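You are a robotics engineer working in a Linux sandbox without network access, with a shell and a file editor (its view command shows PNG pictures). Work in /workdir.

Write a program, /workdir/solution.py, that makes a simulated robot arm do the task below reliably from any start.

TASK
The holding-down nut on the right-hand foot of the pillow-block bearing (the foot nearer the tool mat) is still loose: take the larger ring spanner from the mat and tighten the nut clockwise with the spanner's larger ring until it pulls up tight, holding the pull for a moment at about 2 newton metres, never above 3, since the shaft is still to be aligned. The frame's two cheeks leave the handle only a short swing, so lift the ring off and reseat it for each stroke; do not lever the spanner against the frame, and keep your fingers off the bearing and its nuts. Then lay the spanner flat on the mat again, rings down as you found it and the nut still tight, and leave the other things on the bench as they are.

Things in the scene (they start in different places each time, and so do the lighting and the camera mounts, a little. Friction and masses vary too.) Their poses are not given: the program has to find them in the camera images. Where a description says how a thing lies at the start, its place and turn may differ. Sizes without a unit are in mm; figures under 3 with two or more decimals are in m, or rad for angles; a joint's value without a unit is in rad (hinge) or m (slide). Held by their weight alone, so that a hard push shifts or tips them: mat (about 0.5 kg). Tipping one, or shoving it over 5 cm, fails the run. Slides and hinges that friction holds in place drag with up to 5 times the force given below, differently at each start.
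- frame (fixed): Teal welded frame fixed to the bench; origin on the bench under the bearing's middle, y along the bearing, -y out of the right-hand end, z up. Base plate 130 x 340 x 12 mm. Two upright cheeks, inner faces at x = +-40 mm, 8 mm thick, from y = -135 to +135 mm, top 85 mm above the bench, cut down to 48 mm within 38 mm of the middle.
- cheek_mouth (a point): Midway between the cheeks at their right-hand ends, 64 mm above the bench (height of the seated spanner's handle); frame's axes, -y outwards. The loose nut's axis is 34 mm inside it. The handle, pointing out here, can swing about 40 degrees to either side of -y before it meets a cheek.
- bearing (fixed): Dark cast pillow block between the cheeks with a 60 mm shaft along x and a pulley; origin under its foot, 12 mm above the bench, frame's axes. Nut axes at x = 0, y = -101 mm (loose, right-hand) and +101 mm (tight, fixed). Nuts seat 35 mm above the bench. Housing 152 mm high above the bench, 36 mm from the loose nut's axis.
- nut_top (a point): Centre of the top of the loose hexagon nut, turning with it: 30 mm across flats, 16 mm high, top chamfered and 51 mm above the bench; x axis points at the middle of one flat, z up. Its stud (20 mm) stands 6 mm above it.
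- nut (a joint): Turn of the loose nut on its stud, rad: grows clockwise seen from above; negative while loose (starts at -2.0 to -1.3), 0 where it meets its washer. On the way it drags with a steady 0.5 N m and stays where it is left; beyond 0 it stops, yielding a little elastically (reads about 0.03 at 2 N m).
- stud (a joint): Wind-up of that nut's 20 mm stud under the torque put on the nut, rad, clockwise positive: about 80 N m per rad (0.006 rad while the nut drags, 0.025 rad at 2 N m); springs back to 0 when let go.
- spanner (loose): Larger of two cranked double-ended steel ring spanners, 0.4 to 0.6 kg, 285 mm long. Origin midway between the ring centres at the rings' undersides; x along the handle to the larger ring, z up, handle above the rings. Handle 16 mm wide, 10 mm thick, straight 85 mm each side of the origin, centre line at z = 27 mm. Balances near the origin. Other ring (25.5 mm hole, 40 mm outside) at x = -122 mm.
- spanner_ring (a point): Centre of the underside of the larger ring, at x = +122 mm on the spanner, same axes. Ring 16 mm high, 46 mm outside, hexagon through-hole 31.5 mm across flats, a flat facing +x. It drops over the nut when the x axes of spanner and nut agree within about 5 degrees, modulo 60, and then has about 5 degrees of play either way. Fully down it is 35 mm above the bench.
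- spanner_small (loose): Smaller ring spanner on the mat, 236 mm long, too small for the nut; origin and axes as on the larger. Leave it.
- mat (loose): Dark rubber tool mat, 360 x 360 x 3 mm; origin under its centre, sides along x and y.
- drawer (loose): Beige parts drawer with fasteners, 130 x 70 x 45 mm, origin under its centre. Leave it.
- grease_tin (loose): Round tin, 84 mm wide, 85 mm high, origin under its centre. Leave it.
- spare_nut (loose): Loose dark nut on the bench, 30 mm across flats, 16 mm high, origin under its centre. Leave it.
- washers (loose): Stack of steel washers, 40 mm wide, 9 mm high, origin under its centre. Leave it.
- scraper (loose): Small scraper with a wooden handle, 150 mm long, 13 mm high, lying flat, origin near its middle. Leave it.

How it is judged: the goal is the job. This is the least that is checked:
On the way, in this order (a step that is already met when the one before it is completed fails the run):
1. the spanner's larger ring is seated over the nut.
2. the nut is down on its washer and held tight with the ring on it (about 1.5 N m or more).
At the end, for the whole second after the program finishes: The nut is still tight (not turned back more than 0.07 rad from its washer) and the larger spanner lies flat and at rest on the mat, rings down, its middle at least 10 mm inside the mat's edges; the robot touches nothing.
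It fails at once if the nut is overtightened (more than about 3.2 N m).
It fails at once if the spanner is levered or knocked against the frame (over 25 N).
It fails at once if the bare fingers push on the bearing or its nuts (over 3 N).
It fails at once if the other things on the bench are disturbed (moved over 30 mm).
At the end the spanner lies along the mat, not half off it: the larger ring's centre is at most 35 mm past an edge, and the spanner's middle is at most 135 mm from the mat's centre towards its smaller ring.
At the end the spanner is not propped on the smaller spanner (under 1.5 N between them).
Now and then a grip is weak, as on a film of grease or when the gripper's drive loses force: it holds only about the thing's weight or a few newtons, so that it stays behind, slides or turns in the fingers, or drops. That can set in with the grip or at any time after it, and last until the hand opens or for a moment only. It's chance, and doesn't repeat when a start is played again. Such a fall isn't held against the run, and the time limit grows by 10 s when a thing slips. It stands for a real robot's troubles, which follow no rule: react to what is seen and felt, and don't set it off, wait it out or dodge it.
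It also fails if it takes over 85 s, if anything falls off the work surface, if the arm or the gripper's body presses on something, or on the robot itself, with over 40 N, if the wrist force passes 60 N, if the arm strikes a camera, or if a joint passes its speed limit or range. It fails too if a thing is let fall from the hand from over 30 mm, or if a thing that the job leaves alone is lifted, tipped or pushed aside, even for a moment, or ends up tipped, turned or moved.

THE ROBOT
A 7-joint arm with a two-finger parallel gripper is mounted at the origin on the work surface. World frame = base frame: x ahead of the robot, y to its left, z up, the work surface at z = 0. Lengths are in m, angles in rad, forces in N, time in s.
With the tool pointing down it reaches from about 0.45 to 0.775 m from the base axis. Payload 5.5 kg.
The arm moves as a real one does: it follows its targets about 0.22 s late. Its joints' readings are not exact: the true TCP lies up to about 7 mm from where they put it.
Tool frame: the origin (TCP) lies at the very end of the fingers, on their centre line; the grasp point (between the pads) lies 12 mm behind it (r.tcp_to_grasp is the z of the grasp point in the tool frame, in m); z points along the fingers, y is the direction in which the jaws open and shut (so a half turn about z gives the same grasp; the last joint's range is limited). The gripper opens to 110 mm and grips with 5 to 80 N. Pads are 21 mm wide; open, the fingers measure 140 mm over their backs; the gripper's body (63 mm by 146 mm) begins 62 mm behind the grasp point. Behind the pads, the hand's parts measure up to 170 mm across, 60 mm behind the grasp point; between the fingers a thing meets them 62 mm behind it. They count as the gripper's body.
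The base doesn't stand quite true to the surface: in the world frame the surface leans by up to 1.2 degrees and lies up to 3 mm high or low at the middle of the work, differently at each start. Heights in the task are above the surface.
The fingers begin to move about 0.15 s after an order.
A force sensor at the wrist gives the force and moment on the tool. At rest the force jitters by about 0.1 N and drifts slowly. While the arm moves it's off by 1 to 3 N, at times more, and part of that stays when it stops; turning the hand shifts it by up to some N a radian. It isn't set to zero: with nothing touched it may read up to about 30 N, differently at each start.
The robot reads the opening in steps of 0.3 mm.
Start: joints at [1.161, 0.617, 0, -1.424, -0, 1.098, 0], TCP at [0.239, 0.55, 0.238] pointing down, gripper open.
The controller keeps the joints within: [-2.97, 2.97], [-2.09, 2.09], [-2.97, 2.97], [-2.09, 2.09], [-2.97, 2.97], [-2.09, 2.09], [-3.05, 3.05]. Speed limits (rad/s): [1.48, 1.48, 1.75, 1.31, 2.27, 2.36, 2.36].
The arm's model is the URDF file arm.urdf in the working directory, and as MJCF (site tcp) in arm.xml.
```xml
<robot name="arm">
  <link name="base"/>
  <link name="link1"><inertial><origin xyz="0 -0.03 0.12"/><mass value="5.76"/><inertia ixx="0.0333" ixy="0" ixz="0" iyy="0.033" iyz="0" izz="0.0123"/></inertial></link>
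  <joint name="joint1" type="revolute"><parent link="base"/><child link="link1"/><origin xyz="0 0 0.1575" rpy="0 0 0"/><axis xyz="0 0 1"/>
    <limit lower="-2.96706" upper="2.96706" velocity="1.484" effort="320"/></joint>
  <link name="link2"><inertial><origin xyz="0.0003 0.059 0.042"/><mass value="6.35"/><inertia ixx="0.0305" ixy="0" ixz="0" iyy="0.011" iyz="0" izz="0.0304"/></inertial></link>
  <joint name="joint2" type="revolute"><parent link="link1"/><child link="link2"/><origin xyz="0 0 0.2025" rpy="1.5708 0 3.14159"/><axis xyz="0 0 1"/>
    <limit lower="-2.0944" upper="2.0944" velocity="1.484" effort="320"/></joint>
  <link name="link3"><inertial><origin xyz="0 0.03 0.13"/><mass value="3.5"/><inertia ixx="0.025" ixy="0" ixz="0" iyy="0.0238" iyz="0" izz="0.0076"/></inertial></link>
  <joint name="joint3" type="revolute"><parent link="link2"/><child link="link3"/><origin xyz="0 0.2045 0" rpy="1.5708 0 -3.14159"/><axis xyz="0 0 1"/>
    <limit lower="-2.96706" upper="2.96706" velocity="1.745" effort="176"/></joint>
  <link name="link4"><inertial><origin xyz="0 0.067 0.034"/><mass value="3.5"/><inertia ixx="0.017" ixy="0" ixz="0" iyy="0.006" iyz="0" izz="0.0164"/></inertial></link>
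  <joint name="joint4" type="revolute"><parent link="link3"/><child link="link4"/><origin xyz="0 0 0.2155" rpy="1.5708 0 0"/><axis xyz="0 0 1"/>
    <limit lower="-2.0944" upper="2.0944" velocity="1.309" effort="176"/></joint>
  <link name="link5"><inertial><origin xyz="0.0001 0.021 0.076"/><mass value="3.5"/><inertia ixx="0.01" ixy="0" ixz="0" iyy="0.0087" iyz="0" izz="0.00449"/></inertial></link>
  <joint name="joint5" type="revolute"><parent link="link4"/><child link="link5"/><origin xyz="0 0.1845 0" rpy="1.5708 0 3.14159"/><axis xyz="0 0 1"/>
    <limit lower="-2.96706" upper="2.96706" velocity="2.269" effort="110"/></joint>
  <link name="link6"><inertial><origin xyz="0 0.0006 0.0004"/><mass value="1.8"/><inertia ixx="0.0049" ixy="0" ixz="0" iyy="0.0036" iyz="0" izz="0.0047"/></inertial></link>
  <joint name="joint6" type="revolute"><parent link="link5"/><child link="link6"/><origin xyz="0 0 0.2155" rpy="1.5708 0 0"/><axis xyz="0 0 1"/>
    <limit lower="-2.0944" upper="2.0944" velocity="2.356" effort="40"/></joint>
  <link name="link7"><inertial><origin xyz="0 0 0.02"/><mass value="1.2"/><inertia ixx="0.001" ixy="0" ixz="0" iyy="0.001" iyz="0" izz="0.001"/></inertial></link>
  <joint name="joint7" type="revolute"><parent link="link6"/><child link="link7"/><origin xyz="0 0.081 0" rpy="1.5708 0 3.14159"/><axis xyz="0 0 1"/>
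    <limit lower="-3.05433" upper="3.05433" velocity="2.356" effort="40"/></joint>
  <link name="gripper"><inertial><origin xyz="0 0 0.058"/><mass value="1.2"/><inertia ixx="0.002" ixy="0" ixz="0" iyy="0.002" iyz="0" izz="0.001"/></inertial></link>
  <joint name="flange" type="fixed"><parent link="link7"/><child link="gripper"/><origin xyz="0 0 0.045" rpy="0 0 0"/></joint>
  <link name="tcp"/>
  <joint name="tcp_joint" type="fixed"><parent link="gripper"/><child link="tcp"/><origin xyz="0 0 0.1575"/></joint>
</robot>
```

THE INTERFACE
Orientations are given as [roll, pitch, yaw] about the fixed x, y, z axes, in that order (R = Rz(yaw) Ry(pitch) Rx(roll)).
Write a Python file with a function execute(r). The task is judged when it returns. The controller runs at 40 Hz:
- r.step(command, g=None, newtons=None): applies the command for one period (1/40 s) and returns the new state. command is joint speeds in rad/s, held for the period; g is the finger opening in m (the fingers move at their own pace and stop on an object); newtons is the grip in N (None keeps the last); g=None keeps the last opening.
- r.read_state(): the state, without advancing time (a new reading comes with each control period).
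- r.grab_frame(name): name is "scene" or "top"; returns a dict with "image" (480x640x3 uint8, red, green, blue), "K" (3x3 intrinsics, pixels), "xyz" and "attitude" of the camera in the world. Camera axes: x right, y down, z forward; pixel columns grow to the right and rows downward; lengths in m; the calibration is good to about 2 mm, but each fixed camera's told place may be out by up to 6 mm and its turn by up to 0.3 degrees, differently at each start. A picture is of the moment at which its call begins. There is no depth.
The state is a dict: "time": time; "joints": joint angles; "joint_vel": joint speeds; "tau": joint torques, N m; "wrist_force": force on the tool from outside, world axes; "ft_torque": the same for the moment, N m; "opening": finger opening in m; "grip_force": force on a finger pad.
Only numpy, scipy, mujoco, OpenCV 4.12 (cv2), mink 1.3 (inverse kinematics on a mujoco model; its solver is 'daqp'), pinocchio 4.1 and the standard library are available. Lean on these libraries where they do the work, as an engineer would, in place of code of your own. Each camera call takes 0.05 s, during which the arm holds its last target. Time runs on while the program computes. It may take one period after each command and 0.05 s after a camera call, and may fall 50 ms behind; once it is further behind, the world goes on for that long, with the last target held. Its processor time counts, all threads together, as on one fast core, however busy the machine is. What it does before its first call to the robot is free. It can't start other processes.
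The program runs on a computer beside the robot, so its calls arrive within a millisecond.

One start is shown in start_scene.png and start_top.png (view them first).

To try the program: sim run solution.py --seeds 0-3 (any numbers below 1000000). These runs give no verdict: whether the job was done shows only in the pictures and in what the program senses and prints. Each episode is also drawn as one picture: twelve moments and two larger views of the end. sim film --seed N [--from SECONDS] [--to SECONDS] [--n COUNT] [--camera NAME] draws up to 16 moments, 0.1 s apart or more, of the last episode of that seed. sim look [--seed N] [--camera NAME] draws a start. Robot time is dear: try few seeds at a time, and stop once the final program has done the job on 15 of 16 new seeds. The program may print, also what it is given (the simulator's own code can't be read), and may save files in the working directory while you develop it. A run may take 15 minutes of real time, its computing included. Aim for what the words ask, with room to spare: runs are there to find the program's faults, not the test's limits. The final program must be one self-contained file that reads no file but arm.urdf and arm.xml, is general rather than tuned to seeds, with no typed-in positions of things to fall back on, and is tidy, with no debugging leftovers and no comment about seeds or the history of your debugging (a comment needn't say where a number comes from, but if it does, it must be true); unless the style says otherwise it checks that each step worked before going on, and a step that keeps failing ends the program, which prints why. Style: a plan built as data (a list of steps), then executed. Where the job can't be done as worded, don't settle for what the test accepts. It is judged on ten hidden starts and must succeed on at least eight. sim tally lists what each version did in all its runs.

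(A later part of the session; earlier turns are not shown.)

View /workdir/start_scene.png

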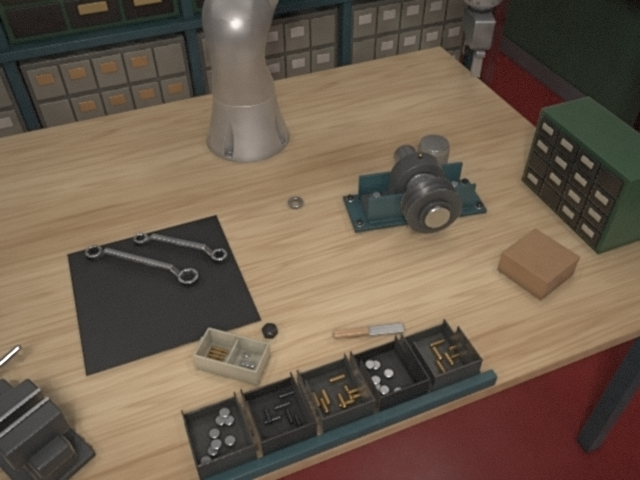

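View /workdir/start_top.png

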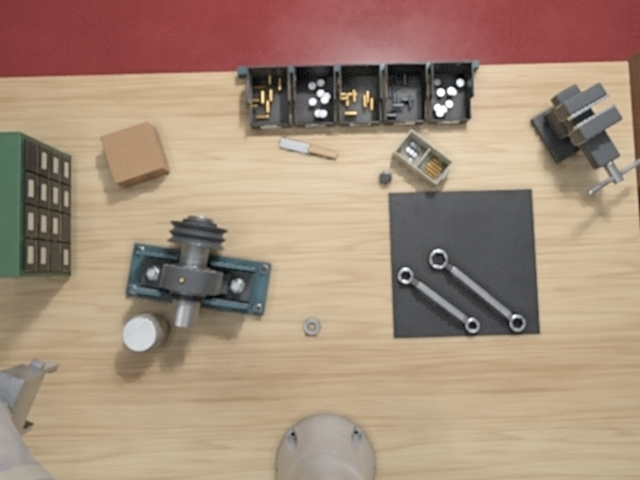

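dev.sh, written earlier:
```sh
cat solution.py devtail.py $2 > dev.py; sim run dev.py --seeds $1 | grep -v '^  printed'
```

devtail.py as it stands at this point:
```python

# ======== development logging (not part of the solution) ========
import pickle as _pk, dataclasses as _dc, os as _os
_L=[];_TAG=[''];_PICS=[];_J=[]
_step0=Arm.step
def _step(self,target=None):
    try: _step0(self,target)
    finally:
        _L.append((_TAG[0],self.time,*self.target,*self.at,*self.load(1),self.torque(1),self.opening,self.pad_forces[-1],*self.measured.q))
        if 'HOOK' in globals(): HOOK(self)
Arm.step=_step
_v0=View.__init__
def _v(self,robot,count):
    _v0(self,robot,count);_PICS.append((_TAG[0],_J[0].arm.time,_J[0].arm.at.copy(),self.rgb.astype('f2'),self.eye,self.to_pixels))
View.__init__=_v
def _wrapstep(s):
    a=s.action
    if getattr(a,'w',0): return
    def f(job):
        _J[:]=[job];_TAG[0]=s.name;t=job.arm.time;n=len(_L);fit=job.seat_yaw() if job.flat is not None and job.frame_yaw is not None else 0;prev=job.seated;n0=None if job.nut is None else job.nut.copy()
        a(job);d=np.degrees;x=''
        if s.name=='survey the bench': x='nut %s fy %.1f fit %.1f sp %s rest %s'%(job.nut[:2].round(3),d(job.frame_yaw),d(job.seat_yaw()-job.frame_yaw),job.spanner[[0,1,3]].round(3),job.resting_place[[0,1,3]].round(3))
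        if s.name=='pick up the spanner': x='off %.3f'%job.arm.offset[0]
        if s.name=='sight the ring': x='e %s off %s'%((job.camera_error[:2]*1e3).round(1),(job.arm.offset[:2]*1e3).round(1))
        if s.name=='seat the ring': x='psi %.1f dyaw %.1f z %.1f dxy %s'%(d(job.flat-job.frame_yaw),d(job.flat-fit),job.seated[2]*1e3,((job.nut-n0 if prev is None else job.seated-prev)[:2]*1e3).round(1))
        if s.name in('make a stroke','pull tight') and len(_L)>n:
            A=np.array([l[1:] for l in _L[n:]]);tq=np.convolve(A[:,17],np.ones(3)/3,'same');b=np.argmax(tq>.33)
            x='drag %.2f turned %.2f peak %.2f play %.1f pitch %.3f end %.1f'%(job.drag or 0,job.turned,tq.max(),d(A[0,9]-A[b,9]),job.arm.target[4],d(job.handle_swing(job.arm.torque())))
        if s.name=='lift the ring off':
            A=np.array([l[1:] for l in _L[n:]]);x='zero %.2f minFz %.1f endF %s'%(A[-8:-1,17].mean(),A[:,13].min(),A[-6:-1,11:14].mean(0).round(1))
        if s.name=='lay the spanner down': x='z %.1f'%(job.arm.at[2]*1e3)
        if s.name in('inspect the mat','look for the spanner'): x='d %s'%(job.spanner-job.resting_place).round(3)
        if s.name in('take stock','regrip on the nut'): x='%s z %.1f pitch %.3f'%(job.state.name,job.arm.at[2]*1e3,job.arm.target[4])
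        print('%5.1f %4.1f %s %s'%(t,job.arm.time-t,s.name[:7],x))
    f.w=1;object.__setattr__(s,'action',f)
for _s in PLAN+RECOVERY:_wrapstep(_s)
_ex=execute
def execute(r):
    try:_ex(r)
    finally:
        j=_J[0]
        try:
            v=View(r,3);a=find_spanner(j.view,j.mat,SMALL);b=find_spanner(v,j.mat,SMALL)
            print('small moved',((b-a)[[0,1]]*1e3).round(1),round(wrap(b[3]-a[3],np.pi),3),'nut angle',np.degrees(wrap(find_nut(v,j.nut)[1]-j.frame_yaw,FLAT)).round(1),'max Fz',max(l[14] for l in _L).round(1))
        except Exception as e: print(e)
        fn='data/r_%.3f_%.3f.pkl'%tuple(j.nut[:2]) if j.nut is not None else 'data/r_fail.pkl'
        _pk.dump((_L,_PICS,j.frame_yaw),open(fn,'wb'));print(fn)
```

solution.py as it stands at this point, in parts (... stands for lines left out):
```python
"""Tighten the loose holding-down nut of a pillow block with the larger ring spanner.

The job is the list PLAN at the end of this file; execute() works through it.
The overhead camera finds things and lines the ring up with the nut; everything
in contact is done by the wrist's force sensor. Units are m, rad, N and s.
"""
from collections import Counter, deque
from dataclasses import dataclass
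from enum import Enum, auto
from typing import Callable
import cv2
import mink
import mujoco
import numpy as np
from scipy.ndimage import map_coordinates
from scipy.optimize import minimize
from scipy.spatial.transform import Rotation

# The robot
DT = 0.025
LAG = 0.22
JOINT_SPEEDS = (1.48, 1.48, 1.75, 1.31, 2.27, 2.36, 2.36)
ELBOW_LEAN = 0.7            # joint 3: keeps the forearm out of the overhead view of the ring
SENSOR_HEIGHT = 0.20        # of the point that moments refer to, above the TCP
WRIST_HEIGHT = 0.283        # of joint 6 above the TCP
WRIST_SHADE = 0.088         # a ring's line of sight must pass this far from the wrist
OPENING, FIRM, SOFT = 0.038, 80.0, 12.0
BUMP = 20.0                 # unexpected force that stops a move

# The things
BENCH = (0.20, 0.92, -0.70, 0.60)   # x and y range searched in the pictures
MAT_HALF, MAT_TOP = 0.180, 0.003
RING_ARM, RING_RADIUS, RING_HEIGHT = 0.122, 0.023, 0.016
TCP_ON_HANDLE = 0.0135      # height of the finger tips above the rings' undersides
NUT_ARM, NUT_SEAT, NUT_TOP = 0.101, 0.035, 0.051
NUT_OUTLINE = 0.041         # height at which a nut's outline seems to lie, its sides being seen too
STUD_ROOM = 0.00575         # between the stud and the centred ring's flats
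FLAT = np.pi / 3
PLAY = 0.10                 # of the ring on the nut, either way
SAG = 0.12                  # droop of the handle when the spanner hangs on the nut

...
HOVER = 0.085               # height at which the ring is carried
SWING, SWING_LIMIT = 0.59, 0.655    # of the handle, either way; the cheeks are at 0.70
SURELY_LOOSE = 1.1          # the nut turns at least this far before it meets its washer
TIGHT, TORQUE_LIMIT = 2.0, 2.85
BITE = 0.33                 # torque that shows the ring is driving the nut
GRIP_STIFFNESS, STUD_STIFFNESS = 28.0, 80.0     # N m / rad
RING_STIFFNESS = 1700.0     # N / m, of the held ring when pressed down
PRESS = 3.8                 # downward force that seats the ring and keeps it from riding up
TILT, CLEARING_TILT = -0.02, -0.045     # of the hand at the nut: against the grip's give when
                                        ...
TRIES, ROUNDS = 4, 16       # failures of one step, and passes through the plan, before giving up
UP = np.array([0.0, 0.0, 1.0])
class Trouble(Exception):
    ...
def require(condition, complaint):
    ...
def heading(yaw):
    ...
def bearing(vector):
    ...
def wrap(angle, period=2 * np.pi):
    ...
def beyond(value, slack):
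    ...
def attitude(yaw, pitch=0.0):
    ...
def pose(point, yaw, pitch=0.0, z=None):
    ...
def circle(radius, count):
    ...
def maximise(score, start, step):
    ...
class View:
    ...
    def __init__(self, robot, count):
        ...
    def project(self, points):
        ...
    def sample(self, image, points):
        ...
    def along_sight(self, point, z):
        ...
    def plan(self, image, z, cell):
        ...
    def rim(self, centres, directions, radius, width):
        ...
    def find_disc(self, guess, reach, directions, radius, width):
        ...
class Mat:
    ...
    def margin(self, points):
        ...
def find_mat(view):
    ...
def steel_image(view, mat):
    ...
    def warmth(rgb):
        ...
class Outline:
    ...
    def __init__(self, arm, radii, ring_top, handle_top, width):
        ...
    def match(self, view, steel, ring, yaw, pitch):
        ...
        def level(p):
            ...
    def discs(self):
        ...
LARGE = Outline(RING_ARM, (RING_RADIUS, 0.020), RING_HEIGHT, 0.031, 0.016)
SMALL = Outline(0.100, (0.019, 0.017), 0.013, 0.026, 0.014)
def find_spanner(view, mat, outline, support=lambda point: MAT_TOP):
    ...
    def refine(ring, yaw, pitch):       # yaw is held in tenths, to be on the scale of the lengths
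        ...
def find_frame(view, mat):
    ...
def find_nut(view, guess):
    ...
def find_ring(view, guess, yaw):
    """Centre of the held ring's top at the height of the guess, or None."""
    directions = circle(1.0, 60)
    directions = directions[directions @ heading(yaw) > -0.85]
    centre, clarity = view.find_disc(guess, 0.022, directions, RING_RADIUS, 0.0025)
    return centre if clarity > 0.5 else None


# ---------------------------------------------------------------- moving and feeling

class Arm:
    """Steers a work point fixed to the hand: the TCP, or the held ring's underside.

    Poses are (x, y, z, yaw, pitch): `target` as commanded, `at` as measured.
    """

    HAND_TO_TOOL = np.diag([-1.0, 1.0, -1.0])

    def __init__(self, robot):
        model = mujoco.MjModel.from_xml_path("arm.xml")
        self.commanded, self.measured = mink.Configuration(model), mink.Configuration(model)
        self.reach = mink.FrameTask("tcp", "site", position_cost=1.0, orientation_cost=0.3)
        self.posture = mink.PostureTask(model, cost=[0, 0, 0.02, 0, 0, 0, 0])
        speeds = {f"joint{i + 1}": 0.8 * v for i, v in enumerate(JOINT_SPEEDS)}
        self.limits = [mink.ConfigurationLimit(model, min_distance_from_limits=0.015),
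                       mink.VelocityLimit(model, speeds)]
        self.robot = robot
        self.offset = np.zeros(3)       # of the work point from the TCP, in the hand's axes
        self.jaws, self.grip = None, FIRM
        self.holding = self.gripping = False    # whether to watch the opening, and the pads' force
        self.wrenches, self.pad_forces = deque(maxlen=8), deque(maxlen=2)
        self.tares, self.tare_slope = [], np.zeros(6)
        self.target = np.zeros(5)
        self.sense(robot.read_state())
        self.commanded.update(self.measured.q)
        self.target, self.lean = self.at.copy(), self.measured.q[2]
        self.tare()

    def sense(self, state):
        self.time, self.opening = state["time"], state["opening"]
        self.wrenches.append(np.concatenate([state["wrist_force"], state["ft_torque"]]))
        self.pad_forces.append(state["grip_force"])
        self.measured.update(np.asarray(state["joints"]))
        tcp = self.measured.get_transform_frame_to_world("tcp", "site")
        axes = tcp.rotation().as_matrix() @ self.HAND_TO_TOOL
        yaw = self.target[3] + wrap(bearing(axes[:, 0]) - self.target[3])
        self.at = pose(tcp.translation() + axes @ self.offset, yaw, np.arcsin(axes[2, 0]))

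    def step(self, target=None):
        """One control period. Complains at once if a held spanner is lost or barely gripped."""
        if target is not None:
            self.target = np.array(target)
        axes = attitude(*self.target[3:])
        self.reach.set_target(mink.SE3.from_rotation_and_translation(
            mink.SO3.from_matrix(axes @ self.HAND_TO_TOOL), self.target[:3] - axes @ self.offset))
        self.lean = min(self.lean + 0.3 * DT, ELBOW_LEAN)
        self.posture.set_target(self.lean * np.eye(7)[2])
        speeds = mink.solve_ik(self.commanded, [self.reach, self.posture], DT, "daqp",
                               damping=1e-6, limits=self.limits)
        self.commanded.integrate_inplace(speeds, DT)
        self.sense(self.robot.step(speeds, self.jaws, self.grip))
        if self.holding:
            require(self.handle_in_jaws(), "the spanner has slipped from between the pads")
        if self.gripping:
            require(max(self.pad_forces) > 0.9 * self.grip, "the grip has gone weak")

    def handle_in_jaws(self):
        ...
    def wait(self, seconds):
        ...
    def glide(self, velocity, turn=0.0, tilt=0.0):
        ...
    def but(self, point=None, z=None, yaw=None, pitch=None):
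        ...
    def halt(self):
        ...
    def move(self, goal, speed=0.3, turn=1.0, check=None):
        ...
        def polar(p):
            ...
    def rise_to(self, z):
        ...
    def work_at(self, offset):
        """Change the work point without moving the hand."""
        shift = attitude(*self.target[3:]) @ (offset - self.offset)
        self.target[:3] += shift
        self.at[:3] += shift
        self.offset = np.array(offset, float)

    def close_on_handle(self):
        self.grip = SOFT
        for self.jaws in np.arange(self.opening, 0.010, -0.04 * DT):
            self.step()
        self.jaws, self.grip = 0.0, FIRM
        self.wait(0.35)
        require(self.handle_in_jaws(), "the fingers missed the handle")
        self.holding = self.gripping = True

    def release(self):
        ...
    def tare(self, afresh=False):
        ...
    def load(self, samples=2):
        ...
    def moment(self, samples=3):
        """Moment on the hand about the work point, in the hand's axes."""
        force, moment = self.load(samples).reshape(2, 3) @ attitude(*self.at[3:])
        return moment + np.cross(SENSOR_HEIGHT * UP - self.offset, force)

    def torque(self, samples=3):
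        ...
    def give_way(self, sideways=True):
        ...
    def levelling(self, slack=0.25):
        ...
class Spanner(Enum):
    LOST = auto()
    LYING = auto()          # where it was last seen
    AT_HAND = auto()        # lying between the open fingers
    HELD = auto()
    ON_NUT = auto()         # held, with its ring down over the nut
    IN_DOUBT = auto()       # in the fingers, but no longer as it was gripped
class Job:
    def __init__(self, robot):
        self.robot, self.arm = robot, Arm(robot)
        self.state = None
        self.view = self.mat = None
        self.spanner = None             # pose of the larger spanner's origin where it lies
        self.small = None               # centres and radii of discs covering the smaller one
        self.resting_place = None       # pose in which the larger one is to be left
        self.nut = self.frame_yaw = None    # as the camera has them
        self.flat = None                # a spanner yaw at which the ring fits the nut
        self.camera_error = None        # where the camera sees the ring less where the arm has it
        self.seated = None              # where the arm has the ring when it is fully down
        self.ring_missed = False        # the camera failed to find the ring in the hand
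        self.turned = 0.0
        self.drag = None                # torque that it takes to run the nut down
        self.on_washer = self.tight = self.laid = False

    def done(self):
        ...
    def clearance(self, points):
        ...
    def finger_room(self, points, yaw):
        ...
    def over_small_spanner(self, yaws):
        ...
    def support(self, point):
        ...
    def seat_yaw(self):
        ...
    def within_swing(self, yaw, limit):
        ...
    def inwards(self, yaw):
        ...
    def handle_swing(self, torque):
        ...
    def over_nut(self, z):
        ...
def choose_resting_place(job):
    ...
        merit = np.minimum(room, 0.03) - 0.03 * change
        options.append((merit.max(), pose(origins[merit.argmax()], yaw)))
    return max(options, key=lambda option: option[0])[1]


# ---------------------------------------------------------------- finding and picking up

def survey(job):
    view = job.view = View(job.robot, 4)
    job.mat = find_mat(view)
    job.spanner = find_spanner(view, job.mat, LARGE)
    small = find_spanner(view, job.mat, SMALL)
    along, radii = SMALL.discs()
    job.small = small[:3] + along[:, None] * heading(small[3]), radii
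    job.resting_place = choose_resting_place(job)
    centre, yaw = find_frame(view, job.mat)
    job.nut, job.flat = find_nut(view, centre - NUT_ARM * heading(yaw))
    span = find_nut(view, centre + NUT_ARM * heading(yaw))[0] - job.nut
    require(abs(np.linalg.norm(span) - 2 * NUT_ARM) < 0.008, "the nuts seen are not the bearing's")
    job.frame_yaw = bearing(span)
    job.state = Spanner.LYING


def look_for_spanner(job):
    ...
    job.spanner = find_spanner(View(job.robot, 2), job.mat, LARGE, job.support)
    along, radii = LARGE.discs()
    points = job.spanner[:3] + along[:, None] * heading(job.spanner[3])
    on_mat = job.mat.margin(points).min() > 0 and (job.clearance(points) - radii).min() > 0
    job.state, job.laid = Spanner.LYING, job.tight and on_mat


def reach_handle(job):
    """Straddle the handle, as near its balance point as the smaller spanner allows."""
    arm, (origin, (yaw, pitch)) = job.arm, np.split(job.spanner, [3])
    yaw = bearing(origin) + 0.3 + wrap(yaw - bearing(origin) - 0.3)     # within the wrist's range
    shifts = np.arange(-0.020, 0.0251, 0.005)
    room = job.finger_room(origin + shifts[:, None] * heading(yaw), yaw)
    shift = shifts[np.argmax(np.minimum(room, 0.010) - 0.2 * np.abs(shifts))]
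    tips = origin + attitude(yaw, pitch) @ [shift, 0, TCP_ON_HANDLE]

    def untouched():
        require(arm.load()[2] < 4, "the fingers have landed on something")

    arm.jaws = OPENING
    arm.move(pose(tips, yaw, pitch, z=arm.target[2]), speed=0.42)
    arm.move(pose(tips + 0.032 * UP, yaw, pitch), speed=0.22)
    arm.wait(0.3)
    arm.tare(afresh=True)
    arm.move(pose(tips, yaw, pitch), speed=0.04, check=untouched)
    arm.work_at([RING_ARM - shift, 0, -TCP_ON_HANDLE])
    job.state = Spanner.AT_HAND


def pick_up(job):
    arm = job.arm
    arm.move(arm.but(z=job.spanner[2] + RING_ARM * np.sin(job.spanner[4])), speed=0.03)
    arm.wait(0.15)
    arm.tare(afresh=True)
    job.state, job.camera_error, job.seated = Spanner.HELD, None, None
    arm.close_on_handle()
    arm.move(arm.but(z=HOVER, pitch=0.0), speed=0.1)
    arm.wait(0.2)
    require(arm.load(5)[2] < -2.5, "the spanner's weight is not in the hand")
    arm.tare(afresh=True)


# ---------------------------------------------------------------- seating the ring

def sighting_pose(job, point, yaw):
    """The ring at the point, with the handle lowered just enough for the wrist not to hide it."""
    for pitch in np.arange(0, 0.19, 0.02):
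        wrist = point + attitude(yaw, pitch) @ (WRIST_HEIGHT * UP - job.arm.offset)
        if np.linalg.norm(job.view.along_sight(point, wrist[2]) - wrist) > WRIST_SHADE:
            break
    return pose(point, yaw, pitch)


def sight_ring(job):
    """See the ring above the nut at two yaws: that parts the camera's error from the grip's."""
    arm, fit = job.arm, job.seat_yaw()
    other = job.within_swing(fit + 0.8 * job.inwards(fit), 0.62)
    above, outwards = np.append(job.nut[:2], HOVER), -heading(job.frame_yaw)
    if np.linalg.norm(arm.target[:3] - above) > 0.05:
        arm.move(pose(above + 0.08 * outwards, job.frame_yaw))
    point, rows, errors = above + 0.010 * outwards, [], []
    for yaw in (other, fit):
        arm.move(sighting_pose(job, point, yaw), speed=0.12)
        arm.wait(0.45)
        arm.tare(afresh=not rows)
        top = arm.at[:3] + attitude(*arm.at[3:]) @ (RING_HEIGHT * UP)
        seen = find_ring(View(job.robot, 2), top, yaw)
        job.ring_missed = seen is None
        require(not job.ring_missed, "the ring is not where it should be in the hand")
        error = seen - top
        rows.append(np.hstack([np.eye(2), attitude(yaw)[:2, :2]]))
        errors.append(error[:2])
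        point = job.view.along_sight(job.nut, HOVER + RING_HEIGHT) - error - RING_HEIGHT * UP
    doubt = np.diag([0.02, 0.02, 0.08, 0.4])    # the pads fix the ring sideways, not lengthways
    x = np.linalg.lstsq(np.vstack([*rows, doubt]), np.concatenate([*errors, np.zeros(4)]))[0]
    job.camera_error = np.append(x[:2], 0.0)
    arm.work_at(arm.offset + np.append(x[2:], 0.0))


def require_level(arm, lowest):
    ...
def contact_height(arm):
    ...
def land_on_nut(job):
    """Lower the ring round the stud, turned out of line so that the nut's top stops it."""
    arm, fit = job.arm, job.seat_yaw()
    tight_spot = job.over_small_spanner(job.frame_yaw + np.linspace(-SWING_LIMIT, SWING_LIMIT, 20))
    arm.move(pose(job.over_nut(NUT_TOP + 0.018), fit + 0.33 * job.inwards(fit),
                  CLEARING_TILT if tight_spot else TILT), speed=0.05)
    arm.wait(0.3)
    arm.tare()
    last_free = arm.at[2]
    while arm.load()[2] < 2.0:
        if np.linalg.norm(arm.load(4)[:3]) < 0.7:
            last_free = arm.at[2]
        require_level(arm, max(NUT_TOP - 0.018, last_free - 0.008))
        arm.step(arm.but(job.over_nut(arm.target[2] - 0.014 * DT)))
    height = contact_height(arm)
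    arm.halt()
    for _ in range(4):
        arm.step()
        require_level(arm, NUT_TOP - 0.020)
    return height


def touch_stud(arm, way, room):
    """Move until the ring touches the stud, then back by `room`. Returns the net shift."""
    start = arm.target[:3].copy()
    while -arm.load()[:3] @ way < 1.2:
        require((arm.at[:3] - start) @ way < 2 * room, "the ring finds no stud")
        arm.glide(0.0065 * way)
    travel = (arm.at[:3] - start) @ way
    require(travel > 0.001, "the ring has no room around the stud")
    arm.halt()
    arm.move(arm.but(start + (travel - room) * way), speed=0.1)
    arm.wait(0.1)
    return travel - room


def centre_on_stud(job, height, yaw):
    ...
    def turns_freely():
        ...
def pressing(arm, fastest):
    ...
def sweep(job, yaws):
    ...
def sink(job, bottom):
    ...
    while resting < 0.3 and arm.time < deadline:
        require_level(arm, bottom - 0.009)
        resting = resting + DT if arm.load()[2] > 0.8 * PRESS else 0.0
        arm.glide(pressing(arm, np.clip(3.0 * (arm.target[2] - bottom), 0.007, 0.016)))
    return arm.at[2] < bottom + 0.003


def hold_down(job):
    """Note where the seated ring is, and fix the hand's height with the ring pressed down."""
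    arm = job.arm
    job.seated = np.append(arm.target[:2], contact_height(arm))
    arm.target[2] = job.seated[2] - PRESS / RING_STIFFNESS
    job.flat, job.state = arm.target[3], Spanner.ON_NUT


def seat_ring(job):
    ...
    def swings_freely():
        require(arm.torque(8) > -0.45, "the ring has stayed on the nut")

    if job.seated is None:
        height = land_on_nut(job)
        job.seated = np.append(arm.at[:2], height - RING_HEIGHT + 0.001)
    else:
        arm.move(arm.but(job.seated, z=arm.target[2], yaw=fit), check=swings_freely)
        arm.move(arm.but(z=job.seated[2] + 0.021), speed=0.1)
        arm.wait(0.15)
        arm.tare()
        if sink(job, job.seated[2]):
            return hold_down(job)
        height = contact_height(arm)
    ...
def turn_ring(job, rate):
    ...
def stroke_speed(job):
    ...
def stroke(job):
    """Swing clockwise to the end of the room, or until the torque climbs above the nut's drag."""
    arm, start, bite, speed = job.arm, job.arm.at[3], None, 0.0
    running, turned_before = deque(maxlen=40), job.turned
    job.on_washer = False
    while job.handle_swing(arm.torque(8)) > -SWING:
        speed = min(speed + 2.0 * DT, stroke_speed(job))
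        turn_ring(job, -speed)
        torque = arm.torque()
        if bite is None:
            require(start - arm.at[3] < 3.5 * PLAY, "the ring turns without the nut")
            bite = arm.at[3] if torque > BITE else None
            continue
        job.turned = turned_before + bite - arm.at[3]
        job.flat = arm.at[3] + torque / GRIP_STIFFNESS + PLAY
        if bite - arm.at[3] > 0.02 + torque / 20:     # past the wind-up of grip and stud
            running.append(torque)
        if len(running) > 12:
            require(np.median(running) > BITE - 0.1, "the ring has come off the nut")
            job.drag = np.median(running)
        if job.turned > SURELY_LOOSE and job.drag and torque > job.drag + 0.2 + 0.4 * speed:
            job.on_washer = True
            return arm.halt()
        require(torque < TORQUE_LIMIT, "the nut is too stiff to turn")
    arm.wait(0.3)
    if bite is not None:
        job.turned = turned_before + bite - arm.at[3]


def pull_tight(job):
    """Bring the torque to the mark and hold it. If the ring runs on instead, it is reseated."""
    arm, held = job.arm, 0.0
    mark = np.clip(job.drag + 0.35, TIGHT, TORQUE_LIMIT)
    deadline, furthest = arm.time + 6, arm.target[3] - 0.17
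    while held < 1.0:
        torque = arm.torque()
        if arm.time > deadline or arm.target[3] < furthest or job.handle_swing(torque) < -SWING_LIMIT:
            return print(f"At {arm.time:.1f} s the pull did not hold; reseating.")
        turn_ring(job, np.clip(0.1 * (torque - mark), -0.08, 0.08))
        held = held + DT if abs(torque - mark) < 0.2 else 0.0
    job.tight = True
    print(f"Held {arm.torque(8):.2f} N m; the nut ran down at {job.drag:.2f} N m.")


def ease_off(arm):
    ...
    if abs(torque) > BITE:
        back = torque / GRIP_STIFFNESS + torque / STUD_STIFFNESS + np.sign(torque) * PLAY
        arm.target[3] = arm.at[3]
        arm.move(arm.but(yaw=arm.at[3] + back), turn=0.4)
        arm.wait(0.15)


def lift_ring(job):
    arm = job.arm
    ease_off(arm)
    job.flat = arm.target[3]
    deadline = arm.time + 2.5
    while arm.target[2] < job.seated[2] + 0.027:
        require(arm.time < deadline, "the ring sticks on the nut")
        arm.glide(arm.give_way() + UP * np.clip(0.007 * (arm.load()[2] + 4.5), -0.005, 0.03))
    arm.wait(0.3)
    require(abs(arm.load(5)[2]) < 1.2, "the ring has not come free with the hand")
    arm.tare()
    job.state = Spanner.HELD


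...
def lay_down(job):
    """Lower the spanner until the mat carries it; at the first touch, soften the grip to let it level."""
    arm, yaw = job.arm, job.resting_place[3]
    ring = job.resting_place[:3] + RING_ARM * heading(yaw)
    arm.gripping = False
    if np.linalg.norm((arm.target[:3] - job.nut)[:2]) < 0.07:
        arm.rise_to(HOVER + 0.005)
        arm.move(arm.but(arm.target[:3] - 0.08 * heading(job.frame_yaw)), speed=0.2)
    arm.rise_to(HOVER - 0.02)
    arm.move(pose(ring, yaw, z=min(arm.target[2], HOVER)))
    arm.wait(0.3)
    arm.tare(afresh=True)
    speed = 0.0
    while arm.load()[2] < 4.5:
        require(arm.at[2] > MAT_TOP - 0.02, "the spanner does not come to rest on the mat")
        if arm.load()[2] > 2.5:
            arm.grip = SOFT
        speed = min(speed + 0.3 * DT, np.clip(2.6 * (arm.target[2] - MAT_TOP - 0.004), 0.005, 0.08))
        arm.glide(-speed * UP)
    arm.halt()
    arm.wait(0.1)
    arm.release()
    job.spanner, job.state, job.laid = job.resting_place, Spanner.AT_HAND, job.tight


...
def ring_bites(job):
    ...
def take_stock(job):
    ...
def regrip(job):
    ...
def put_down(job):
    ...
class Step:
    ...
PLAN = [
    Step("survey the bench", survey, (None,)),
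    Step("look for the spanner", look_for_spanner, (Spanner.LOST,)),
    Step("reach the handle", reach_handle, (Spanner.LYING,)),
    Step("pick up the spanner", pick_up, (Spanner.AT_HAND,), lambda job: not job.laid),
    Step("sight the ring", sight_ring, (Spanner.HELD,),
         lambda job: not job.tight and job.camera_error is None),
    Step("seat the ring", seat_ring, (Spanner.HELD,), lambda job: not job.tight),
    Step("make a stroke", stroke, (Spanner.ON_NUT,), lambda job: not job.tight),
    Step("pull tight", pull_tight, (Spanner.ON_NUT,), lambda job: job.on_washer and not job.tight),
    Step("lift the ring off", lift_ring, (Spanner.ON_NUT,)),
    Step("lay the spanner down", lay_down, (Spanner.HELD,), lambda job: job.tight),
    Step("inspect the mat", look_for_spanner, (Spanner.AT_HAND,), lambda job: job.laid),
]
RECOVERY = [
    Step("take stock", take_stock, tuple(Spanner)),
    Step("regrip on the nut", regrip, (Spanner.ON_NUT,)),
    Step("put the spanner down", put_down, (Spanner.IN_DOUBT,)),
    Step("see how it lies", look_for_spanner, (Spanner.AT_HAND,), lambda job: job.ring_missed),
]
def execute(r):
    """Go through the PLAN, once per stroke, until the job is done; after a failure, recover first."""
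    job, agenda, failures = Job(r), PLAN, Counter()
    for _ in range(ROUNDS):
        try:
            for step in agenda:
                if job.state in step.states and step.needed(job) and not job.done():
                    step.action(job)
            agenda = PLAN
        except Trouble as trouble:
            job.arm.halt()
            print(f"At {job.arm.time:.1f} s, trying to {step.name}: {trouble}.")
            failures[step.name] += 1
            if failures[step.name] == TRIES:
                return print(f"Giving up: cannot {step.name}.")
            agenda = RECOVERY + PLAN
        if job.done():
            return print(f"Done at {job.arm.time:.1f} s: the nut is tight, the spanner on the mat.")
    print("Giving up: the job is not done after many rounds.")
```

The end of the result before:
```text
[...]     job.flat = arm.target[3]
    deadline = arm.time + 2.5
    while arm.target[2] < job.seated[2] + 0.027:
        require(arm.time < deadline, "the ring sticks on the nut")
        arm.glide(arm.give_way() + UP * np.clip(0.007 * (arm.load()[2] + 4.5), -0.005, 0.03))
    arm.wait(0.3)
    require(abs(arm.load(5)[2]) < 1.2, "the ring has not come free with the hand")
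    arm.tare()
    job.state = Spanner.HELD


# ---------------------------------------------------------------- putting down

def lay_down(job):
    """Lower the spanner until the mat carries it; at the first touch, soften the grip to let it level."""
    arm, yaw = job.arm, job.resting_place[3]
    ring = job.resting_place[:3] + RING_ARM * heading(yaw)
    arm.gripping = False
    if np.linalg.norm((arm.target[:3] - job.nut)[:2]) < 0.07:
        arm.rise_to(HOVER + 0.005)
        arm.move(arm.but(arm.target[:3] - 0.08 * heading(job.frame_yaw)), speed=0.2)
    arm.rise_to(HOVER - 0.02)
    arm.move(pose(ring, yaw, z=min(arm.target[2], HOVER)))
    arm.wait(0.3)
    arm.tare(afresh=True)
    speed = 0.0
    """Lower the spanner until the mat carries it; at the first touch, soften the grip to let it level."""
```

```bash
cd /workdir; python3 - <<'E'
s=open('solution.py').read()
def rep(a,b):
    global s
    assert s.count(a)==1,(s.count(a),a); s=s.replace(a,b)
rep("LAG = 0.22\n","")
rep('''        for self.jaws in np.arange(self.opening, 0.010, -0.04 * DT):
''','''        for opening in np.arange(self.opening, 0.010, -0.04 * DT):
            self.jaws = opening
''')
rep("            return hold_down(job)\n","            hold_down(job)\n            return\n")
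rep("            return arm.halt()\n","            arm.halt()\n            return\n")
rep('''            return print(f"At {arm.time:.1f} s the pull did not hold; reseating.")''','''            print(f"At {arm.time:.1f} s the pull did not hold; reseating.")
            return''')
rep('''                return print(f"Giving up: cannot {step.name}.")''','''                print(f"Giving up: cannot {step.name}.")
                return''')
rep('''            return print(f"Done at {job.arm.time:.1f} s: the nut is tight, the spanner on the mat.")''','''            print(f"Done at {job.arm.time:.1f} s: the nut is tight, the spanner on the mat.")
            return''')
rep("2 * NUT_ARM) < 0.008","2 * NUT_ARM) < 0.012")
rep('"""Lower the spanner until the mat carries it; at the first touch, soften the grip to let it level."""','"""Lower the spanner until the mat carries it; a softer grip after the first touch levels it."""')
rep("def pick_up(job):\n",'def pick_up(job):\n    """Close on the handle, lift, and check that the spanner\'s weight has come along."""\n')
rep("def lift_ring(job):\n",'def lift_ring(job):\n    """Unload the ring and draw it up clear of the nut and its stud."""\n')
rep("def survey(job):\n",'def survey(job):\n    """Find the mat, both spanners, the frame and the loose nut before the arm hides them."""\n')
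rep("        self.turned = 0.0\n","        self.turned = 0.0               # how far the nut has been run down\n")
rep("The job is the list PLAN at the end of this file; execute() works through it.","The job is the list PLAN at the end of this file, and RECOVERY is what is done\nwhen one of its steps fails; execute() works through them.")
open('solution.py','w').write(s)
E
tail -125 solution.py; sim run solution.py --seeds 100-107 | grep -v -e drawn -e '^  printed'
```

```text
        arm.glide(-speed * UP)
    arm.halt()
    arm.wait(0.1)
    arm.release()
    job.spanner, job.state, job.laid = job.resting_place, Spanner.AT_HAND, job.tight


# ---------------------------------------------------------------- remedies

def ring_bites(job):
    """Whether a slight turn, clockwise if there is room, meets the nut's flats."""
    arm, start = job.arm, job.arm.target[3]
    sense = -1.0 if job.handle_swing(0.0) > 2.4 * PLAY - SWING else 1.0
    while abs(arm.torque()) < BITE:
        if abs(arm.target[3] - start) > 2.4 * PLAY:
            return False
        arm.glide(arm.give_way(), 0.15 * sense)
    ease_off(arm)
    job.flat = arm.target[3]
    return True


def take_stock(job):
    """Find out whether the spanner is on the nut, merely in the fingers, or gone."""
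    arm, was_on_nut = job.arm, job.state is Spanner.ON_NUT
    arm.holding = arm.gripping = False
    arm.wait(0.2)
    if arm.jaws != 0.0 or not arm.handle_in_jaws():
        job.state = Spanner.ON_NUT if was_on_nut else Spanner.LOST
        arm.release()
        return
    job.state = Spanner.IN_DOUBT
    low = job.seated is not None and (was_on_nut or arm.at[2] < job.seated[2] + 0.010)
    # Over the smaller spanner it must not be let go to hang.
    if low and ring_bites(job) and not job.over_small_spanner(arm.target[3]):
        job.state = Spanner.ON_NUT


def regrip(job):
    """Let the spanner hang on the nut, grip it afresh at its droop and bring it level."""
    arm = job.arm
    job.state = Spanner.IN_DOUBT
    if arm.target[2] > job.seated[2] + 0.003:
        arm.move(arm.but(job.seated), speed=0.04)
    if arm.jaws != OPENING:
        arm.release()
    axis = arm.target[:3].copy()
    arm.move(arm.but(z=job.seated[2] + 0.002, pitch=SAG), speed=0.05, turn=0.3)
    arm.wait(0.15)
    arm.close_on_handle()
    while arm.target[4] > 0:
        arm.glide(pressing(arm, 0.004), tilt=-0.12)
    for _ in range(round(1.2 / DT)):
        require_level(arm, job.seated[2] - 0.012)
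        arm.glide(pressing(arm, 0.006), tilt=arm.levelling(slack=0.0))
    # The nut has not moved, so what the hand had to give way is a shift in the grip.
    arm.work_at(arm.offset + [(axis - arm.target[:3]) @ heading(arm.target[3]), 0, 0])
    hold_down(job)


def put_down(job):
    """Lay a doubtfully held spanner on the mat, where it can be gripped afresh."""
    arm = job.arm
    if arm.at[2] < MAT_TOP + 0.006:
        arm.release()
        job.state = Spanner.AT_HAND
    else:
        arm.holding = True
        lay_down(job)


# ---------------------------------------------------------------- the plan

@dataclass(frozen=True)
class Step:
    name: str
    action: Callable
    states: tuple                           # of the spanner, in which the step is taken ...
    needed: Callable = lambda job: True     # ... if this holds too


PLAN = [
    Step("survey the bench", survey, (None,)),
    Step("look for the spanner", look_for_spanner, (Spanner.LOST,)),
    Step("reach the handle", reach_handle, (Spanner.LYING,)),
    Step("pick up the spanner", pick_up, (Spanner.AT_HAND,), lambda job: not job.laid),
    Step("sight the ring", sight_ring, (Spanner.HELD,),
         lambda job: not job.tight and job.camera_error is None),
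    Step("seat the ring", seat_ring, (Spanner.HELD,), lambda job: not job.tight),
    Step("make a stroke", stroke, (Spanner.ON_NUT,), lambda job: not job.tight),
    Step("pull tight", pull_tight, (Spanner.ON_NUT,), lambda job: job.on_washer and not job.tight),
    Step("lift the ring off", lift_ring, (Spanner.ON_NUT,)),
    Step("lay the spanner down", lay_down, (Spanner.HELD,), lambda job: job.tight),
    Step("inspect the mat", look_for_spanner, (Spanner.AT_HAND,), lambda job: job.laid),
]

RECOVERY = [
    Step("take stock", take_stock, tuple(Spanner)),
    Step("regrip on the nut", regrip, (Spanner.ON_NUT,)),
    Step("put the spanner down", put_down, (Spanner.IN_DOUBT,)),
    Step("see how it lies", look_for_spanner, (Spanner.AT_HAND,), lambda job: job.ring_missed),
]


def execute(r):
    """Go through the PLAN, once per stroke, until the job is done; after a failure, recover first."""
    job, agenda, failures = Job(r), PLAN, Counter()
    for _ in range(ROUNDS):
        try:
            for step in agenda:
                if job.state in step.states and step.needed(job) and not job.done():
                    step.action(job)
            agenda = PLAN
        except Trouble as trouble:
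            job.arm.halt()
            print(f"At {job.arm.time:.1f} s, trying to {step.name}: {trouble}.")
            failures[step.name] += 1
            if failures[step.name] == TRIES:
                print(f"Giving up: cannot {step.name}.")
                return
            agenda = RECOVERY + PLAN
        if job.done():
            print(f"Done at {job.arm.time:.1f} s: the nut is tight, the spanner on the mat.")
            return
    print("Giving up: the job is not done after many rounds.")
seed 100: ran (50.77 s, 0.44 s of it while the program computed)
  peaks (forces smoothed over 0.04 s; joint_speed as a share of its limit): {'wrist_N': 10.15, 'joint_speed': 0.72}
    Held 1.93 N m; the nut ran down at 0.73 N m.
    Done at 49.3 s: the nut is tight, the spanner on the mat.
seed 101: ran (63.43 s, 0.33 s of it while the program computed)
  peaks (forces smoothed over 0.04 s; joint_speed as a share of its limit): {'wrist_N': 10.49, 'joint_speed': 0.73}
    Held 1.98 N m; the nut ran down at 0.80 N m.
    Done at 61.9 s: the nut is tight, the spanner on the mat.
seed 102: stopped at 85.00 s: out of time (85.0 s, 0.22 s of it while the program computed)
  peaks (forces smoothed over 0.04 s; joint_speed as a share of its limit): {'wrist_N': 29.94, 'joint_speed': 0.76}
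    At 23.5 s, trying to lift the ring off: something is in the way.
    At 49.1 s, trying to lift the ring off: something is in the way.
    At 74.8 s, trying to lift the ring off: something is in the way.
seed 103: ran (64.4 s, 0.8 s of it while the program computed)
  peaks (forces smoothed over 0.04 s; joint_speed as a share of its limit): {'wrist_N': 13.74, 'joint_speed': 0.76}
    Held 1.99 N m; the nut ran down at 1.08 N m.
    Done at 62.9 s: the nut is tight, the spanner on the mat.
seed 104: ran (53.17 s, 0.47 s of it while the program computed)
  peaks (forces smoothed over 0.04 s; joint_speed as a share of its limit): {'wrist_N': 10.56, 'joint_speed': 0.74}
    Held 1.92 N m; the nut ran down at 0.60 N m.
    Done at 51.7 s: the nut is tight, the spanner on the mat.
seed 105: ran (51.11 s, 0.43 s of it while the program computed)
  peaks (forces smoothed over 0.04 s; joint_speed as a share of its limit): {'wrist_N': 16.4, 'joint_speed': 0.76}
    Held 2.02 N m; the nut ran down at 1.09 N m.
    Done at 49.7 s: the nut is tight, the spanner on the mat.
seed 106: ran (60.13 s, 0.36 s of it while the program computed)
  peaks (forces smoothed over 0.04 s; joint_speed as a share of its limit): {'wrist_N': 10.56, 'joint_speed': 0.72}
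    At 7.7 s, trying to pick up the spanner: the grip has gone weak.
    Held 2.01 N m; the nut ran down at 0.82 N m.
    Done at 58.7 s: the nut is tight, the spanner on the mat.
seed 107: ran (60.97 s, 0.87 s of it while the program computed)
  peaks (forces smoothed over 0.04 s; joint_speed as a share of its limit): {'wrist_N': 10.96, 'joint_speed': 0.73}
    Held 1.85 N m; the nut ran down at 1.03 N m.
    Done at 59.6 s: the nut is tight, the spanner on the mat.
8 run
```

```bash
cd /workdir; echo "TRIES=1" > t3.py; sh dev.sh 102,107 t3.py | cut -c1-150; ls -t data/r_* | head -2; ls -t pics/film* | head -12
```

```text
seed 102: ran (18.17 s, 0.62 s of it while the program computed)
  peaks (forces smoothed over 0.04 s; joint_speed as a share of its limit): {'wrist_N': 5.21, 'joint_speed': 0.76}
      0.0  0.0 survey  nut [0.479 0.016] fy 85.5 fit -19.8 sp [ 0.446 -0.332  1.306] rest [ 0.444 -0.338  1.306]
      0.0  6.1 reach t 
      6.1  2.9 pick up off 0.122
      9.0  3.9 sight t e [10.7  1.4] off [118.2  -0.4]
    At 16.4 s, trying to seat the ring: the spanner gives way in the fingers.
    Giving up: cannot seat the ring.
    small moved [ 0.1 -0. ] -0.0 nut angle -11.3 max Fz 2.4
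    data/r_0.479_0.016.pkl
seed 107: ran (9.67 s, 0.5 s of it while the program computed)
  peaks (forces smoothed over 0.04 s; joint_speed as a share of its limit): {'wrist_N': 5.25, 'joint_speed': 0.73}
      0.0  0.0 survey  nut [ 0.524 -0.026] fy 95.8 fit -9.9 sp [ 0.484 -0.429  1.089] rest [ 0.526 -0.389  1.089]
      0.0  6.1 reach t 
    At 8.1 s, trying to pick up the spanner: the grip has gone weak.
    Giving up: cannot pick up the spanner.
    a spanner is not to be seen
    data/r_0.524_-0.026.pkl
seed 102 drawn, picture: /workdir/pics/film_55_102.png
seed 107 drawn, picture: /workdir/pics/film_55_107.png
2 run
data/r_0.479_0.016.pkl
data/r_0.524_-0.026.pkl
pics/film_55_107.png
pics/film_55_102.png
pics/film_53_107.png
pics/film_53_106.png
pics/film_53_105.png
pics/film_53_104.png
pics/film_53_103.png
pics/film_53_102.png
pics/film_53_101.png
pics/film_53_100.png
pics/film_45_17.png
pics/film_45_11.png
```

```bash
cd /workdir; python3 - <<'E'
s=open('solution.py').read()
def rep(a,b):
    global s
    assert s.count(a)==1,(s.count(a),a); s=s.replace(a,b)
def between(a,b,new):
    global s
    i=s.index(a);j=s.index(b,i);s=s[:i]+new+s[j:]
rep("WRIST_SHADE = 0.088 ","WRIST_NEAREST = 0.428       # to the base axis, with room to spare before the elbow's limit\nWRIST_SHADE = 0.088 ")
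rep("TCP_ON_HANDLE = 0.0135      # height of the finger tips above the rings' undersides\n","HANDLE_HEIGHT = 0.027       # of its centre line above the rings' undersides\nGRIP_DEPTH = 0.0135         # of the handle's centre line behind the finger tips\n")
rep('''    Poses are (x, y, z, yaw, pitch): `target` as commanded, `at` as measured.
''','''    Poses are (x, y, z, yaw, pitch) in the spanner's axes, from which the hand is pitched
    by `cant`: `target` as commanded, `at` as measured.
''')
rep("    HAND_TO_TOOL = np.diag([-1.0, 1.0, -1.0])\n\n","")
rep("# of the work point from the TCP, in the hand's axes\n","# of the work point from the TCP\n        self.cant = 0.0\n")
rep("tcp.rotation().as_matrix() @ self.HAND_TO_TOOL","tcp.rotation().as_matrix() @ self.tool_axes().T")
rep("axes @ self.HAND_TO_TOOL","axes @ self.tool_axes()")
rep('''    def sense(self, state):''','''    def tool_axes(self):
        return attitude(0.0, self.cant) @ np.diag([-1.0, 1.0, -1.0])

    def up_the_hand(self, distance):
        """From the work point to the point of the hand's axis that far behind the TCP."""
        return -distance * self.tool_axes()[:, 2] - self.offset

    def sense(self, state):''')
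rep('''    def close_on_handle(self):''','''    def set_cant(self, cant):
        """Change the pitch between hand and spanner without moving the empty hand."""
        self.target[4] += self.cant - cant
        self.at[4] += self.cant - cant
        self.cant = cant

    def close_on_handle(self):''')
rep('''"""Moment on the hand about the work point, in the hand's axes."""''','''"""Moment on the hand about the work point, in the spanner's axes."""''')
rep("np.cross(SENSOR_HEIGHT * UP - self.offset, force)","np.cross(self.up_the_hand(SENSOR_HEIGHT), force)")
rep('''def reach_handle(job):''','''def choose_cant(job, lever):
    """Lean of the hand towards the ring that keeps the stroke's near end within the arm's reach."""
    cants = np.arange(0, -0.29, -0.02)
    behind = lever + (WRIST_HEIGHT - GRIP_DEPTH) * np.sin(cants)
    wrists = job.nut - behind[:, None] * heading(job.frame_yaw - SWING_LIMIT)
    return cants[np.argmax(np.minimum(np.hypot(wrists[:, 0], wrists[:, 1]), WRIST_NEAREST))]


def reach_handle(job):''')
rep('''    tips = origin + attitude(yaw, pitch) @ [shift, 0, TCP_ON_HANDLE]
''','''    arm.set_cant(choose_cant(job, RING_ARM - shift))
    on_spanner = [shift, 0, HANDLE_HEIGHT] + GRIP_DEPTH * arm.tool_axes()[:, 2]
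    tips = origin + attitude(yaw, pitch) @ on_spanner
''')
rep("arm.work_at([RING_ARM - shift, 0, -TCP_ON_HANDLE])","arm.work_at([RING_ARM, 0, 0] - on_spanner)")
between("def sighting_pose","        arm.wait(0.45)",'''def sighting_pose(job, point, yaw):
    """The ring near the point, the handle lowered just enough for the wrist not to hide it.

    Also returns whether the arm can reach that pose.
    """
    for pitch in np.arange(0, 0.23, 0.02):
        ring = point + 0.06 * pitch * UP        # keeps the far ring clear of the bench
        wrist = ring + attitude(yaw, pitch) @ job.arm.up_the_hand(WRIST_HEIGHT)
        if np.linalg.norm(job.view.along_sight(ring, wrist[2]) - wrist) > WRIST_SHADE:
            break
    return pose(ring, yaw, pitch), np.hypot(*wrist[:2]) > WRIST_NEAREST


def sight_ring(job):
    """See the ring above the nut at two yaws: that parts the camera's error from the grip's."""
    arm, fit = job.arm, job.seat_yaw()
    above, outwards = np.append(job.nut[:2], HOVER), -heading(job.frame_yaw)
    low = min(fit, job.frame_yaw - 0.2)
    while low < job.frame_yaw + 0.1 and not sighting_pose(job, above, low)[1]:
        low += 0.05
    high = job.within_swing(low + 0.8, 0.62)
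    if np.linalg.norm(arm.target[:3] - above) > 0.05:
        arm.move(pose(above + 0.08 * outwards, job.frame_yaw))
    point, rows, errors = above + 0.010 * outwards, [], []
    for yaw in sorted((low, high), key=lambda yaw: -abs(yaw - fit)):
        arm.move(sighting_pose(job, point, yaw)[0], speed=0.12)
''')
rep("CLEARING_TILT if tight_spot else TILT), speed=0.05)","CLEARING_TILT if tight_spot else TILT), speed=0.05, turn=0.8)")
open('solution.py','w').write(s)
d=open('devtail.py').read()
d=d.replace("x='off %.3f'%job.arm.offset[0]","x='off %.3f cant %.2f'%(job.arm.offset[0],job.arm.cant)").replace("'max Fz',","'q4',min(l[24] for l in _L).round(3),'max Fz',")
open('devtail.py','w').write(d)
E
sh dev.sh 102,107,10,11 | grep -v -e 'reach t' -e drawn | cut -c1-150
```

```text
seed 102: ran (58.8 s, 0.92 s of it while the program computed)
  peaks (forces smoothed over 0.04 s; joint_speed as a share of its limit): {'wrist_N': 11.86, 'joint_speed': 0.72}
      0.0  0.0 survey  nut [0.479 0.016] fy 85.5 fit -19.8 sp [ 0.446 -0.332  1.306] rest [ 0.444 -0.338  1.306]
      6.2  2.9 pick up off 0.124 cant -0.16
      9.1  3.9 sight t e [10.6  1.1] off [121.4  -0.3]
     13.0  9.1 seat th psi -19.8 dyaw 0.0 z 38.3 dxy [-0.1  1.2]
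     22.1  1.1 make a  drag 0.00 turned 0.12 peak 1.08 play 7.5 pitch -0.020 end -33.5
     23.2  2.1 lift th zero -0.01 minFz -0.4 endF [-0.   0.   0.1]
     25.4  4.5 seat th psi 33.6 dyaw 0.0 z 38.0 dxy [-0.4  0.1]
     29.9  3.5 make a  drag 1.06 turned 1.20 peak 1.12 play 6.9 pitch -0.021 end -34.0
     33.4  2.1 lift th zero 0.01 minFz -0.5 endF [ 0.  -0.2  0.3]
     35.5  4.3 seat th psi 32.9 dyaw 0.0 z 38.1 dxy [-0.  0.]
     39.8  4.2 make a  drag 1.04 turned 1.90 peak 1.37 play 6.7 pitch -0.020 end -11.3
    Held 1.99 N m; the nut ran down at 1.04 N m.
     44.0  1.9 pull ti drag 1.04 turned 1.90 peak 2.06 play 0.0 pitch -0.020 end -12.8
     45.9  2.3 lift th zero 0.03 minFz -1.0 endF [ 0.2 -0.2  0.5]
     48.1  6.0 lay the z 2.9
     54.1  2.6 inspect d [ 0.011 -0.001 -0.    -0.001  0.   ]
    Done at 56.8 s: the nut is tight, the spanner on the mat.
    small moved [ 0. -0.] -0.001 nut angle 1.9 q4 -2.052 max Fz 17.2
    data/r_0.479_0.017.pkl
seed 107: ran (69.78 s, 0.88 s of it while the program computed)
  peaks (forces smoothed over 0.04 s; joint_speed as a share of its limit): {'wrist_N': 10.57, 'joint_speed': 0.73}
      0.0  0.0 survey  nut [ 0.524 -0.026] fy 95.8 fit -9.9 sp [ 0.484 -0.429  1.089] rest [ 0.526 -0.389  1.089]
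      6.4  2.9 pick up off 0.097 cant 0.00
    At 10.8 s, trying to sight the ring: the grip has gone weak.
     10.8  0.2 take st IN_DOUBT z 84.9 pitch 0.000
     11.0  4.2 put the 
     15.2  3.0 pick up off 0.097 cant 0.00
     18.2  4.0 sight t e [ 0.7 -7.5] off [105.9  -1.2]
     22.3  9.4 seat th psi -9.9 dyaw 0.0 z 34.9 dxy [0.3 0.8]
     31.7  1.6 make a  drag 1.06 turned 0.30 peak 1.10 play 8.1 pitch -0.045 end -34.4
     33.2  2.2 lift th zero 0.03 minFz -1.5 endF [ 0.   0.3 -0.3]
     35.5  4.2 seat th psi 32.6 dyaw 0.0 z 35.1 dxy [-0.   0.1]
     39.7  3.8 make a  drag 1.03 turned 1.38 peak 1.14 play 6.4 pitch -0.044 end -34.1
     43.5  2.2 lift th zero 0.02 minFz -1.6 endF [ 0.1 -0.1 -0. ]
     45.8  4.2 seat th psi 32.7 dyaw 0.0 z 35.1 dxy [-0.   0.1]
     50.0  4.1 make a  drag 1.04 turned 2.10 peak 1.36 play 5.4 pitch -0.044 end -11.9
    Held 2.01 N m; the nut ran down at 1.04 N m.
     54.1  2.7 pull ti drag 1.04 turned 2.10 peak 2.01 play 0.0 pitch -0.044 end -13.7
     56.8  2.4 lift th zero 0.02 minFz -2.0 endF [ 0.3 -0.   0.3]
     59.2  6.1 lay the z 3.0
     65.3  2.7 inspect d [-0.    -0.009 -0.     0.     0.   ]
    Done at 67.9 s: the nut is tight, the spanner on the mat.
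    small moved [ 0.3 -0.3] -0.001 nut angle -2.2 q4 -1.873 max Fz 16.8
    data/r_0.524_-0.026.pkl
seed 10: ran (52.6 s, 1.57 s of it while the program computed)
  peaks (forces smoothed over 0.04 s; joint_speed as a share of its limit): {'wrist_N': 13.93, 'joint_speed': 0.75}
      0.0  0.0 survey  nut [0.503 0.092] fy 81.5 fit 24.9 sp [ 0.439 -0.283  1.134] rest [ 0.405 -0.325  1.134]
      6.7  2.9 pick up off 0.123 cant -0.08
      9.6  4.0 sight t e [0.6 1.6] off [123.6   0.4]
     13.6  9.8 seat th psi 24.9 dyaw -0.0 z 36.5 dxy [ 0.9 -1.1]
     23.4  3.1 make a  drag 1.14 turned 0.98 peak 1.25 play 4.3 pitch -0.020 end -34.2
     26.5  2.2 lift th zero 0.16 minFz -0.7 endF [ 0.1 -0.   0.2]
     28.7  4.2 seat th psi 33.0 dyaw 0.0 z 36.7 dxy [-0. -0.]
     32.9  3.1 make a  drag 0.96 turned 1.66 peak 1.30 play 6.9 pitch -0.019 end -10.8
    Held 1.93 N m; the nut ran down at 0.96 N m.
     36.0  3.5 pull ti drag 0.96 turned 1.66 peak 2.03 play 0.0 pitch -0.019 end -15.0
     39.5  2.3 lift th zero -0.04 minFz -0.8 endF [ 0.  -0.4  0.3]
     41.8  6.2 lay the z 3.1
     48.1  2.4 inspect d [-0.001 -0.001 -0.     0.001  0.   ]
    Done at 50.5 s: the nut is tight, the spanner on the mat.
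    small moved [0.3 0.5] 0.003 nut angle -0.2 q4 -2.015 max Fz 20.1
    data/r_0.504_0.091.pkl
seed 11: ran (64.36 s, 0.88 s of it while the program computed)
  peaks (forces smoothed over 0.04 s; joint_speed as a share of its limit): {'wrist_N': 13.95, 'joint_speed': 0.76}
      0.0  0.0 survey  nut [0.504 0.199] fy 79.5 fit 15.8 sp [ 0.455 -0.295  1.202] rest [ 0.416 -0.328  1.202]
    At 7.8 s, trying to pick up the spanner: the grip has gone weak.
      7.8  0.2 take st IN_DOUBT z 3.5 pitch 0.000
      8.0  0.4 put the 
      8.4  2.9 pick up off 0.122 cant 0.00
    At 13.0 s, trying to sight the ring: the grip has gone weak.
     13.0  0.2 take st IN_DOUBT z 85.2 pitch 0.004
     13.2  4.8 put the 
     18.0  3.0 pick up off 0.122 cant 0.00
     21.0  4.5 sight t e [-2.8  0.2] off [ 1.258e+02 -1.000e-01]
     25.5 10.3 seat th psi 15.8 dyaw -0.0 z 32.7 dxy [ 0.3 -0.6]
     35.8  2.6 make a  drag 1.05 turned 0.75 peak 1.11 play 7.5 pitch -0.019 end -34.0
     38.5  2.2 lift th zero 0.03 minFz -0.8 endF [ 0.1 -0.1  0.1]
     40.7  4.3 seat th psi 33.1 dyaw 0.0 z 32.7 dxy [-0. -0.]
     45.0  2.9 make a  drag 0.99 turned 1.46 peak 1.33 play 6.4 pitch -0.019 end -11.5
    Held 1.92 N m; the nut ran down at 0.99 N m.
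     47.9  3.0 pull ti drag 0.99 turned 1.46 peak 1.94 play 0.0 pitch -0.019 end -15.6
     50.9  2.4 lift th zero -0.04 minFz -1.3 endF [-0.4 -0.2  0.2]
     53.2  6.7 lay the z 3.0
     59.9  2.5 inspect d [-0.004 -0.002 -0.    -0.006  0.   ]
    Done at 62.4 s: the nut is tight, the spanner on the mat.
    small moved [0.8 0. ] -0.001 nut angle -4.2 q4 -2.018 max Fz 20.3
    data/r_0.504_0.199.pkl
4 run
```

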